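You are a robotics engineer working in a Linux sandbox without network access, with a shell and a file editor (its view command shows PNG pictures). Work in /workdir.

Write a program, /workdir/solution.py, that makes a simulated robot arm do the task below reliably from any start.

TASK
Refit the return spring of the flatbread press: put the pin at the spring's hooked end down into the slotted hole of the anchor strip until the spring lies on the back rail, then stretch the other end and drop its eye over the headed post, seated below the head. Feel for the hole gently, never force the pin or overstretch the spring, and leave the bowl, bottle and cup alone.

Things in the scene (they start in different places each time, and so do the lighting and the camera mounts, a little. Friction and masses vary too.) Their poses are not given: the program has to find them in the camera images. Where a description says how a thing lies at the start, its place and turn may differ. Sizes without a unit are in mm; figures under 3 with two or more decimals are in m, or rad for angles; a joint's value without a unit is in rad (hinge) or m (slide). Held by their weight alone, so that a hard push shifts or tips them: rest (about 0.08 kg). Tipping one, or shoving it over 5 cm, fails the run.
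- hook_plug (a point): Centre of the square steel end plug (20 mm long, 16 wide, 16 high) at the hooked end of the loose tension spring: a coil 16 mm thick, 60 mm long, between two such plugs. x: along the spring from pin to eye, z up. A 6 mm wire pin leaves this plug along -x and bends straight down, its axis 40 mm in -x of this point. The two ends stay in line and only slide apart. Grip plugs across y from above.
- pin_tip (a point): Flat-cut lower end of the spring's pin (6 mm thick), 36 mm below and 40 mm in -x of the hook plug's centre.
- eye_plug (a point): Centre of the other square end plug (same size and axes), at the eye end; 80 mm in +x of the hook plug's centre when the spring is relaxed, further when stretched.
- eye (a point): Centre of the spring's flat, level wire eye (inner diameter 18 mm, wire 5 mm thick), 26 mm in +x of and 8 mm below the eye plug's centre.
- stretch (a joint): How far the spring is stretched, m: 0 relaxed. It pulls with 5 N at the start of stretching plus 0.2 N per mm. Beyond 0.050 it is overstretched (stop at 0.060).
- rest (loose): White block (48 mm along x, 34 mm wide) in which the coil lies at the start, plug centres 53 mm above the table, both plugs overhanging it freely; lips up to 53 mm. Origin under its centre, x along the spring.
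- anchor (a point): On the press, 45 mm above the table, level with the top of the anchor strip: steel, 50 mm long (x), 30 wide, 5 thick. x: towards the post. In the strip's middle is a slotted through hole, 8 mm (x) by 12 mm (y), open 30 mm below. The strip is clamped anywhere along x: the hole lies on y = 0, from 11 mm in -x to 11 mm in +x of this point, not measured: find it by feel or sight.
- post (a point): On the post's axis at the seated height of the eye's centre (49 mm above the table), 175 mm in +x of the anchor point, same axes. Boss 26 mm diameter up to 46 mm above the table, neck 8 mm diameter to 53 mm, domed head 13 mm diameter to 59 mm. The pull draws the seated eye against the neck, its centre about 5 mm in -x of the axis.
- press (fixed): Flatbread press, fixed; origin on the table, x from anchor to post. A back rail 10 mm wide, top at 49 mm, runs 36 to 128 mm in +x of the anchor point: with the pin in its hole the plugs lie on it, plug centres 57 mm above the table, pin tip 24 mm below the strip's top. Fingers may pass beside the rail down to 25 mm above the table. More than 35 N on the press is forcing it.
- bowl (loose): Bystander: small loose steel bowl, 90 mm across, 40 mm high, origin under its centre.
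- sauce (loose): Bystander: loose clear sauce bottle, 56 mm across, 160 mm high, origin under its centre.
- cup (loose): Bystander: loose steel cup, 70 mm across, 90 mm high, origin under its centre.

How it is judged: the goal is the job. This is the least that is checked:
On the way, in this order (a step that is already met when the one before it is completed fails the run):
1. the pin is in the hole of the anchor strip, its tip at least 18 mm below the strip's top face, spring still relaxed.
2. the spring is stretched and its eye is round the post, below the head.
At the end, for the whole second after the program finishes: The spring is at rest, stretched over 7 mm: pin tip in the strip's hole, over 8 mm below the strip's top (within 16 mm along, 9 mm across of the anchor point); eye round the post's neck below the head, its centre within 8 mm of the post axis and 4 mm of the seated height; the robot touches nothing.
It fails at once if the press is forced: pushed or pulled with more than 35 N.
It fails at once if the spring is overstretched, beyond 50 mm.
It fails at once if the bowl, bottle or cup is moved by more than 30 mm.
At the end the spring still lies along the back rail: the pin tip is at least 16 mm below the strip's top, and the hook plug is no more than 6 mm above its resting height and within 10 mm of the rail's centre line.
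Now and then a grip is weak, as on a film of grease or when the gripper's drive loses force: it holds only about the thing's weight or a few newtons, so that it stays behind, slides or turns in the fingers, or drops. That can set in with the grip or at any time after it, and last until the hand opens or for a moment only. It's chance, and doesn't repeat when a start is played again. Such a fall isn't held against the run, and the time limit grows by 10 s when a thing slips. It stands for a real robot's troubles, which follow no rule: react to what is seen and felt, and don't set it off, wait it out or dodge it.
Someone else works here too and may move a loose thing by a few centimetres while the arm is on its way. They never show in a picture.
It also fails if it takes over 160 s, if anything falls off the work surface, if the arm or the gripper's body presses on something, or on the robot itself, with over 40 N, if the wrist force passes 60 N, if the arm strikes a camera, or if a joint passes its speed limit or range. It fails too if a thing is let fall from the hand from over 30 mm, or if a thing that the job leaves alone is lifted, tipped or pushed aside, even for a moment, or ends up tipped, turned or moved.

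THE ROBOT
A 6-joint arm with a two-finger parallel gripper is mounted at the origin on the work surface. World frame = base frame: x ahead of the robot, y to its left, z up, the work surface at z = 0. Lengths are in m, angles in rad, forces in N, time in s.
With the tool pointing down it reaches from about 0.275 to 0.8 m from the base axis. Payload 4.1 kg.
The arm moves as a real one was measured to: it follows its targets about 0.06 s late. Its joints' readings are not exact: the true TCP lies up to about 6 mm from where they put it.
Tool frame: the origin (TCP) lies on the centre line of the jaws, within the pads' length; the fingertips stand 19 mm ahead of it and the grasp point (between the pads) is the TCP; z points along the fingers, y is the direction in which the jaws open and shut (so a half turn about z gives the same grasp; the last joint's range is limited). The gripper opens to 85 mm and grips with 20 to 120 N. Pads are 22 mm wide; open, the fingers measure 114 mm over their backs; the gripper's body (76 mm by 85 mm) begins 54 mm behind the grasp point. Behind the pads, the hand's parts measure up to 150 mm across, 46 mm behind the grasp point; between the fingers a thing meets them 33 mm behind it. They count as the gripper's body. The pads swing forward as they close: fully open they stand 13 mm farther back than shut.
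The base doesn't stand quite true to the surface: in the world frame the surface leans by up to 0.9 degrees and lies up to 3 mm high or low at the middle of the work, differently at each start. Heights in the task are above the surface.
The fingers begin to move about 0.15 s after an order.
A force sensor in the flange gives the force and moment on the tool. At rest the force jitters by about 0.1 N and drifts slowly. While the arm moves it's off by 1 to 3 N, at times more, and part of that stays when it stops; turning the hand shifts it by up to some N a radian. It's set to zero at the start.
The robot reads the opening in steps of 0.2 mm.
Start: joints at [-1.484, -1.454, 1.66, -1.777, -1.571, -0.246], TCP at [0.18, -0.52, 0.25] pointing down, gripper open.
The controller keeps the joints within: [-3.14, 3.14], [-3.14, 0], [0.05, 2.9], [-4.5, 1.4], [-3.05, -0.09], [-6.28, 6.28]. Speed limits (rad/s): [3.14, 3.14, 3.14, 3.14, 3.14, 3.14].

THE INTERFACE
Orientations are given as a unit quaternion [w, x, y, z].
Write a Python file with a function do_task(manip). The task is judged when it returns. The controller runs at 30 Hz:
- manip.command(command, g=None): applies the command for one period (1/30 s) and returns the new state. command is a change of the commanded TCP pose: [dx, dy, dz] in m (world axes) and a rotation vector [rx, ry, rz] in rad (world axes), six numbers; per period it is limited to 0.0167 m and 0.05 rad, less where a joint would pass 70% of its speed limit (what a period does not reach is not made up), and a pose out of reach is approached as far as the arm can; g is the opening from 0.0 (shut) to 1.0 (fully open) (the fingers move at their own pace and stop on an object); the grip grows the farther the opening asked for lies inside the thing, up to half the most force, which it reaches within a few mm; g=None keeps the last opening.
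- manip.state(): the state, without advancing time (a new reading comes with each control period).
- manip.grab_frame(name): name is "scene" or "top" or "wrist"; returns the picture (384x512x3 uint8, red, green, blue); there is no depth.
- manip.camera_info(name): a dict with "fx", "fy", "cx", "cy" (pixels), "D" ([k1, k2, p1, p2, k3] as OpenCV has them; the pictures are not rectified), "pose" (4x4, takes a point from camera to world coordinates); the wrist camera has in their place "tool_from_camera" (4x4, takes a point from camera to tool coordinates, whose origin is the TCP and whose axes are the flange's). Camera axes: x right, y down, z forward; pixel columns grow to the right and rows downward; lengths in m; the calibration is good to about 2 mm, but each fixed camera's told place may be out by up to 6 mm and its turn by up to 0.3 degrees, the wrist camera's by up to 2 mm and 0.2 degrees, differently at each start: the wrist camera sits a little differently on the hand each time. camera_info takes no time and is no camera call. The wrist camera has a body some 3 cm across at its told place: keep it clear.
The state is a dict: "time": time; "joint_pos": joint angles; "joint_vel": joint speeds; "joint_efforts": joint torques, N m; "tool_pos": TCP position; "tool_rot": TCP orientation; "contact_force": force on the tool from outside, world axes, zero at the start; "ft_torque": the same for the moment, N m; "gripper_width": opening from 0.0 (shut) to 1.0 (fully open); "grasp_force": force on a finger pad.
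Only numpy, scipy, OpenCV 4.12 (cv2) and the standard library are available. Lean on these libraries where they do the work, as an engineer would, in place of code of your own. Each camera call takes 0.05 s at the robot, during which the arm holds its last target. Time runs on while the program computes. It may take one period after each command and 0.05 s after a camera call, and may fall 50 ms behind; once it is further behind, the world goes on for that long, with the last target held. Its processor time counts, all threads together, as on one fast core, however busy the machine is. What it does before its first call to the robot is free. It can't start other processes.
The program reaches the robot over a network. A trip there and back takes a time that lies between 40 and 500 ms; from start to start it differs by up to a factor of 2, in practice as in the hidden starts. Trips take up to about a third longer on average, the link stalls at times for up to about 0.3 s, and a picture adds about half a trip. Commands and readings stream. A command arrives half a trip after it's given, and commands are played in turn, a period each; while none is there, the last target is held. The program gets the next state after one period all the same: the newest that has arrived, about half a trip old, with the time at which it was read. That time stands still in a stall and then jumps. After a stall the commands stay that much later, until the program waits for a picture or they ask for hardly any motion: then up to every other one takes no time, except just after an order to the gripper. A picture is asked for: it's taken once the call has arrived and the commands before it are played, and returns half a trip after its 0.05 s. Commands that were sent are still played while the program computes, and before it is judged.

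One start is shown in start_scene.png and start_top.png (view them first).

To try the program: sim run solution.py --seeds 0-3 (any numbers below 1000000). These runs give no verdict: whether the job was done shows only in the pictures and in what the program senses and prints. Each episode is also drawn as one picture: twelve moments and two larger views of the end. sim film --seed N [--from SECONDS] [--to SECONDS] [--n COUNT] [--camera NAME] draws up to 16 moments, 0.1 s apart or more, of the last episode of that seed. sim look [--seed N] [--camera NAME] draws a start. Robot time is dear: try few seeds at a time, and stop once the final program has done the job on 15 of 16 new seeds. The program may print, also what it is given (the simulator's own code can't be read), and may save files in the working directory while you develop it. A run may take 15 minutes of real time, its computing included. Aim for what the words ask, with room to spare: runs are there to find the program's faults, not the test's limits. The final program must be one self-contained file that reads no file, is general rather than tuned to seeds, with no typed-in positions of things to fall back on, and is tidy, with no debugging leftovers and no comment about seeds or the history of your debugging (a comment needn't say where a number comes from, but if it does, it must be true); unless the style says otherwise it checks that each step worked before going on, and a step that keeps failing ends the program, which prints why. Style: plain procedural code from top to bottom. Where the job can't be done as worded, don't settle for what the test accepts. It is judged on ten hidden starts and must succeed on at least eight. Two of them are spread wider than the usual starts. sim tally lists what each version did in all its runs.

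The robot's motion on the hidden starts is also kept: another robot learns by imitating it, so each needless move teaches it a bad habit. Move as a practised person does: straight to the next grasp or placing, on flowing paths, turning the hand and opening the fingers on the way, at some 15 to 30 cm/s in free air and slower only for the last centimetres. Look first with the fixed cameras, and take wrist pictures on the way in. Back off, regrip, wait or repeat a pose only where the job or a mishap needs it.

View /workdir/start_scene.png

View /workdir/start_top.png

```bash
cd /workdir; ls -la; sim --help; sim run --help; sim look --help; sim film --help; python -c "import sys; print(sys.version)"; nproc
```

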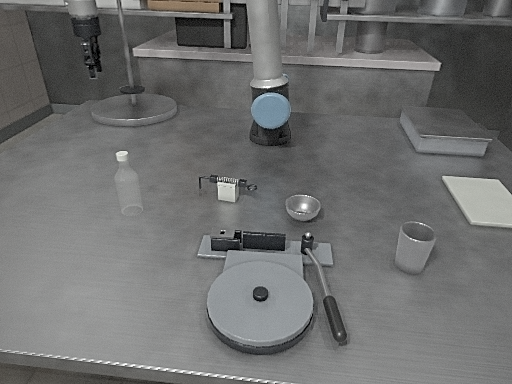

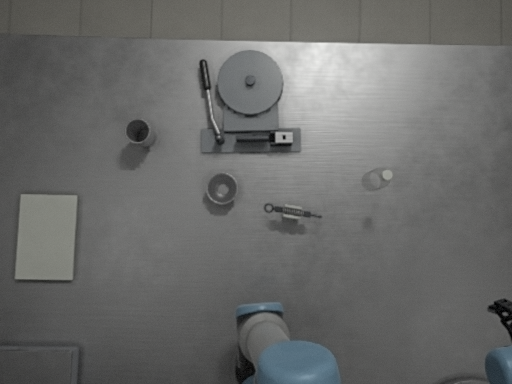

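```text
total 500
drwxr-xr-x  3 agent agent   4096 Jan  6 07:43 .
drwxr-xr-x 23 root  root    4096 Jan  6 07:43 ..
drwxr-xr-x  2 agent agent   4096 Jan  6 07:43 pics
-rw-r--r--  1 agent agent 282401 Jan  1  1970 start_scene.png
-rw-r--r--  1 agent agent 216158 Jan  1  1970 start_top.png
usage: sim [-h] {run,look,film,tally} ...

positional arguments:
  {run,look,film,tally}

options:
  -h, --help            show this help message and exit
usage: sim run [-h] [--seeds SEEDS] [--film] program

positional arguments:
  program

options:
  -h, --help     show this help message and exit
  --seeds SEEDS
  --film
usage: sim look [-h] [--seed SEED] [--camera CAMERA]

options:
  -h, --help       show this help message and exit
  --seed SEED
  --camera CAMERA
usage: sim film [-h] [--seed SEED] [--from START] [--to STOP] [--n N]
                [--camera CAMERA]

options:
  -h, --help       show this help message and exit
  --seed SEED
  --from START
  --to STOP
  --n N
  --camera CAMERA
3.13.15 (main, Aug  5 2026, 12:25:43) [GCC 15.3.0]
4
```

```bash
cd /workdir; for s in 0 1 2 3; do sim look --seed $s; done; sim look --seed 0 --camera wrist; ls pics; python -c "import cv2, scipy, numpy; print(cv2.__version__, scipy.__version__, numpy.__version__)"; python -c "import matplotlib"; sim tally
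```

```text
picture: /workdir/pics/look_1.png
picture: /workdir/pics/look_2.png
picture: /workdir/pics/look_3.png
picture: /workdir/pics/look_4.png
picture: /workdir/pics/look_5.png
look_1.png
look_2.png
look_3.png
look_4.png
look_5.png
4.12.0 1.16.1 2.3.5
no runs yet
Traceback (most recent call last):
  File "<string>", line 1, in <module>
    import matplotlib
ModuleNotFoundError: No module named 'matplotlib'
```

View /workdir/pics/look_1.png

View /workdir/pics/look_2.png

View /workdir/pics/look_5.png

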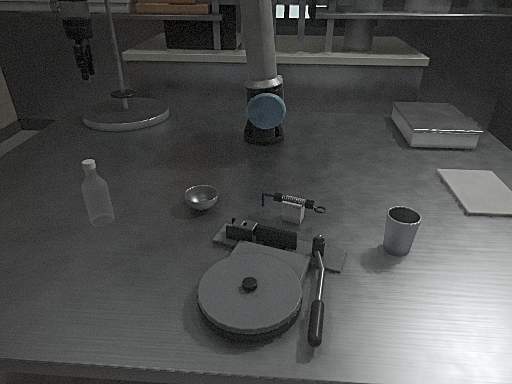

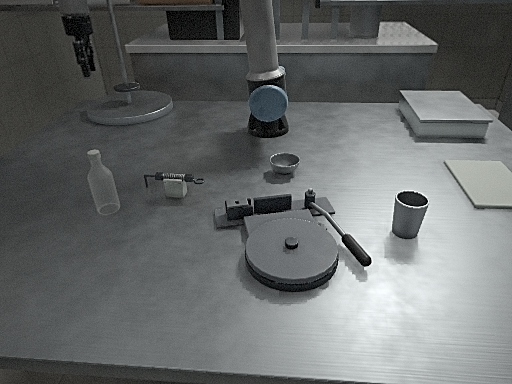

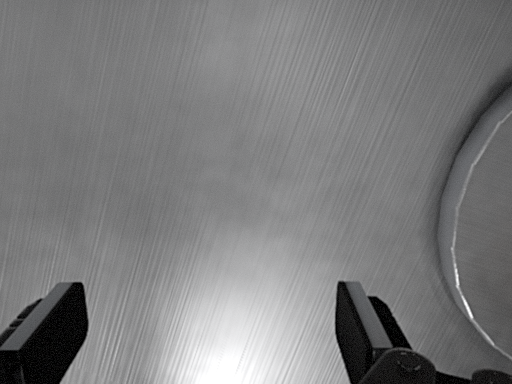

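```bash
cd /workdir; mkdir -p d; cat > cap.py <<'E'
import numpy as np, cv2, pickle, time, os
def do_task(m):
    s=m.state(); print(s)
    out={'s':s}
    for n in ('scene','top','wrist'):
        out[n]=m.grab_frame(n); out[n+'_i']=m.camera_info(n); print(n,out[n+'_i'], m.state()['time'])
    k=len([f for f in os.listdir('/workdir/d') if f.startswith('cap')])
    pickle.dump(out,open(f'/workdir/d/cap{k}_{os.getpid()}.pkl','wb'))
E
sim run cap.py --seeds 0-1; ls d
for s in $(seq 0 23); do sim look --seed $s --camera top; done | tail -1
```

```text
seed 0: ran (3.58 s)
  peaks (forces smoothed over 0.04 s; joint_speed as a share of its limit): {'wrist_N': 0.02, 'joint_speed': 0.0}
  printed:
    {'time': 0.0, 'joint_pos': array([-1.484124, -1.453512,  1.660032, -1.777296, -1.5708  , -0.246156]), 'joint_vel': array([ 0.00178671, -0.00110564, -0.00317919, -0.00140644, -0.00253845,
            0.00039881]), 'joint_efforts': array([-1.34584921e-01, -2.76306700e+01, -2.27203066e+01, -2.53780091e+00,
           -3.91618897e-04,  1.79525603e-03]), 'tool_pos': array([ 0.17966894, -0.51979495,  0.25029665]), 'tool_rot': array([-6.54513813e-06,  8.14468368e-01, -5.80207960e-01, -7.98930056e-06]), 'contact_force': array([0., 0., 0.]), 'ft_torque': array([-9.06042205e-05, -1.27483033e-03,  7.71158123e-04]), 'grasp_force': 0.0, 'gripper_width': 1.0001405152224825}
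    scene {'fx': 378.12119281971013, 'fy': 378.12119281971013, 'cx': 258.4393649700142, 'cy': 193.65733882201795, 'D': array([0.00784358, 0.        , 0.        , 0.        , 0.        ]), 'pose': array([[-0.07287127,  0.50935809, -0.85746377,  1.2963231 ],
           [ 0.99721217,  0.05104927, -0.054423  ,  0.06640232],
           [ 0.01605211, -0.85903918, -0.51165811,  0.53919821],
           [ 0.        ,  0.        ,  0.        ,  1.        ]])} 0.5083
    top {'fx': 419.05928885434724, 'fy': 419.05928885434724, 'cx': 258.1646242391871, 'cy': 193.81421757850288, 'D': array([0.02468187, 0.        , 0.        , 0.        , 0.        ]), 'pose': array([[ 0.01107699, -0.99542451,  0.09490706,  0.38893245],
           [-0.99989931, -0.01018461,  0.00988194,  0.0088134 ],
           [-0.00887013, -0.09500697, -0.99543709,  1.21491233],
           [ 0.        ,  0.        ,  0.        ,  1.        ]])} 1.2917
    wrist {'fx': 425.480279882339, 'fy': 425.480279882339, 'cx': 250.8893399275128, 'cy': 197.56875047659372, 'D': array([0.04465136, 0.        , 0.        , 0.        , 0.        ]), 'tool_from_camera': array([[ 6.43509255e-04, -9.51089921e-01, -3.08913497e-01,
             7.84928980e-02],
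           [ 9.99999526e-01,  3.86239843e-04,  8.93972362e-04,
             1.36483415e-02],
           [-7.30933402e-04, -3.08913925e-01,  9.51089718e-01,
            -1.22631724e-01],
           [ 0.00000000e+00,  0.00000000e+00,  0.00000000e+00,
             1.00000000e+00]])} 2.0083
seed 1: ran (3.26 s)
  peaks (forces smoothed over 0.04 s; joint_speed as a share of its limit): {'wrist_N': 0.03, 'joint_speed': 0.0}
  printed:
    {'time': 0.0, 'joint_pos': array([-1.4841  , -1.453488,  1.660008, -1.77732 , -1.570788, -0.246084]), 'joint_vel': array([-0.00087223,  0.00033266, -0.00374112,  0.00072414,  0.00264066,
            0.00287247]), 'joint_efforts': array([ 3.59282044e-01, -2.79535094e+01, -2.26685887e+01, -2.52371441e+00,
            2.56470006e-02,  4.34407484e-03]), 'tool_pos': array([ 0.17968586, -0.51980655,  0.25029786]), 'tool_rot': array([-1.30231597e-06,  8.14454443e-01, -5.80227507e-01,  4.36015600e-06]), 'contact_force': array([0., 0., 0.]), 'ft_torque': array([0.01477601, 0.0098501 , 0.00556776]), 'grasp_force': 0.0, 'gripper_width': 1.0001405152224825}
    scene {'fx': 378.12119281971013, 'fy': 378.12119281971013, 'cx': 258.4393649700142, 'cy': 193.65733882201795, 'D': array([0.00784358, 0.        , 0.        , 0.        , 0.        ]), 'pose': array([[-0.09062313,  0.5275231 , -0.84469333,  1.28693913],
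           [ 0.99574524,  0.03377401, -0.08573642,  0.09208936],
           [-0.01669926, -0.84886907, -0.52833932,  0.5268753 ],
           [ 0.        ,  0.        ,  0.        ,  1.        ]])} 0.4333
    top {'fx': 419.05928885434724, 'fy': 419.05928885434724, 'cx': 258.1646242391871, 'cy': 193.81421757850288, 'D': array([0.02468187, 0.        , 0.        , 0.        , 0.        ]), 'pose': array([[ 0.01461228, -0.99617273,  0.08617635,  0.40281105],
           [-0.99955221, -0.01680371, -0.02475921,  0.04061374],
           [ 0.02611254, -0.08577597, -0.9959722 ,  1.19533265],
           [ 0.        ,  0.        ,  0.        ,  1.        ]])} 1.0667
    wrist {'fx': 425.480279882339, 'fy': 425.480279882339, 'cx': 250.8893399275128, 'cy': 197.56875047659372, 'D': array([0.04465136, 0.        , 0.        , 0.        , 0.        ]), 'tool_from_camera': array([[ 6.43509255e-04, -9.51089921e-01, -3.08913497e-01,
             7.84931972e-02],
           [ 9.99999526e-01,  3.86239843e-04,  8.93972362e-04,
             1.36463135e-02],
           [-7.30933402e-04, -3.08913925e-01,  9.51089718e-01,
            -1.22633160e-01],
           [ 0.00000000e+00,  0.00000000e+00,  0.00000000e+00,
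             1.00000000e+00]])} 1.75
2 run
cap0_1145.pkl
cap1_1146.pkl
picture: /workdir/pics/look_29.png
```

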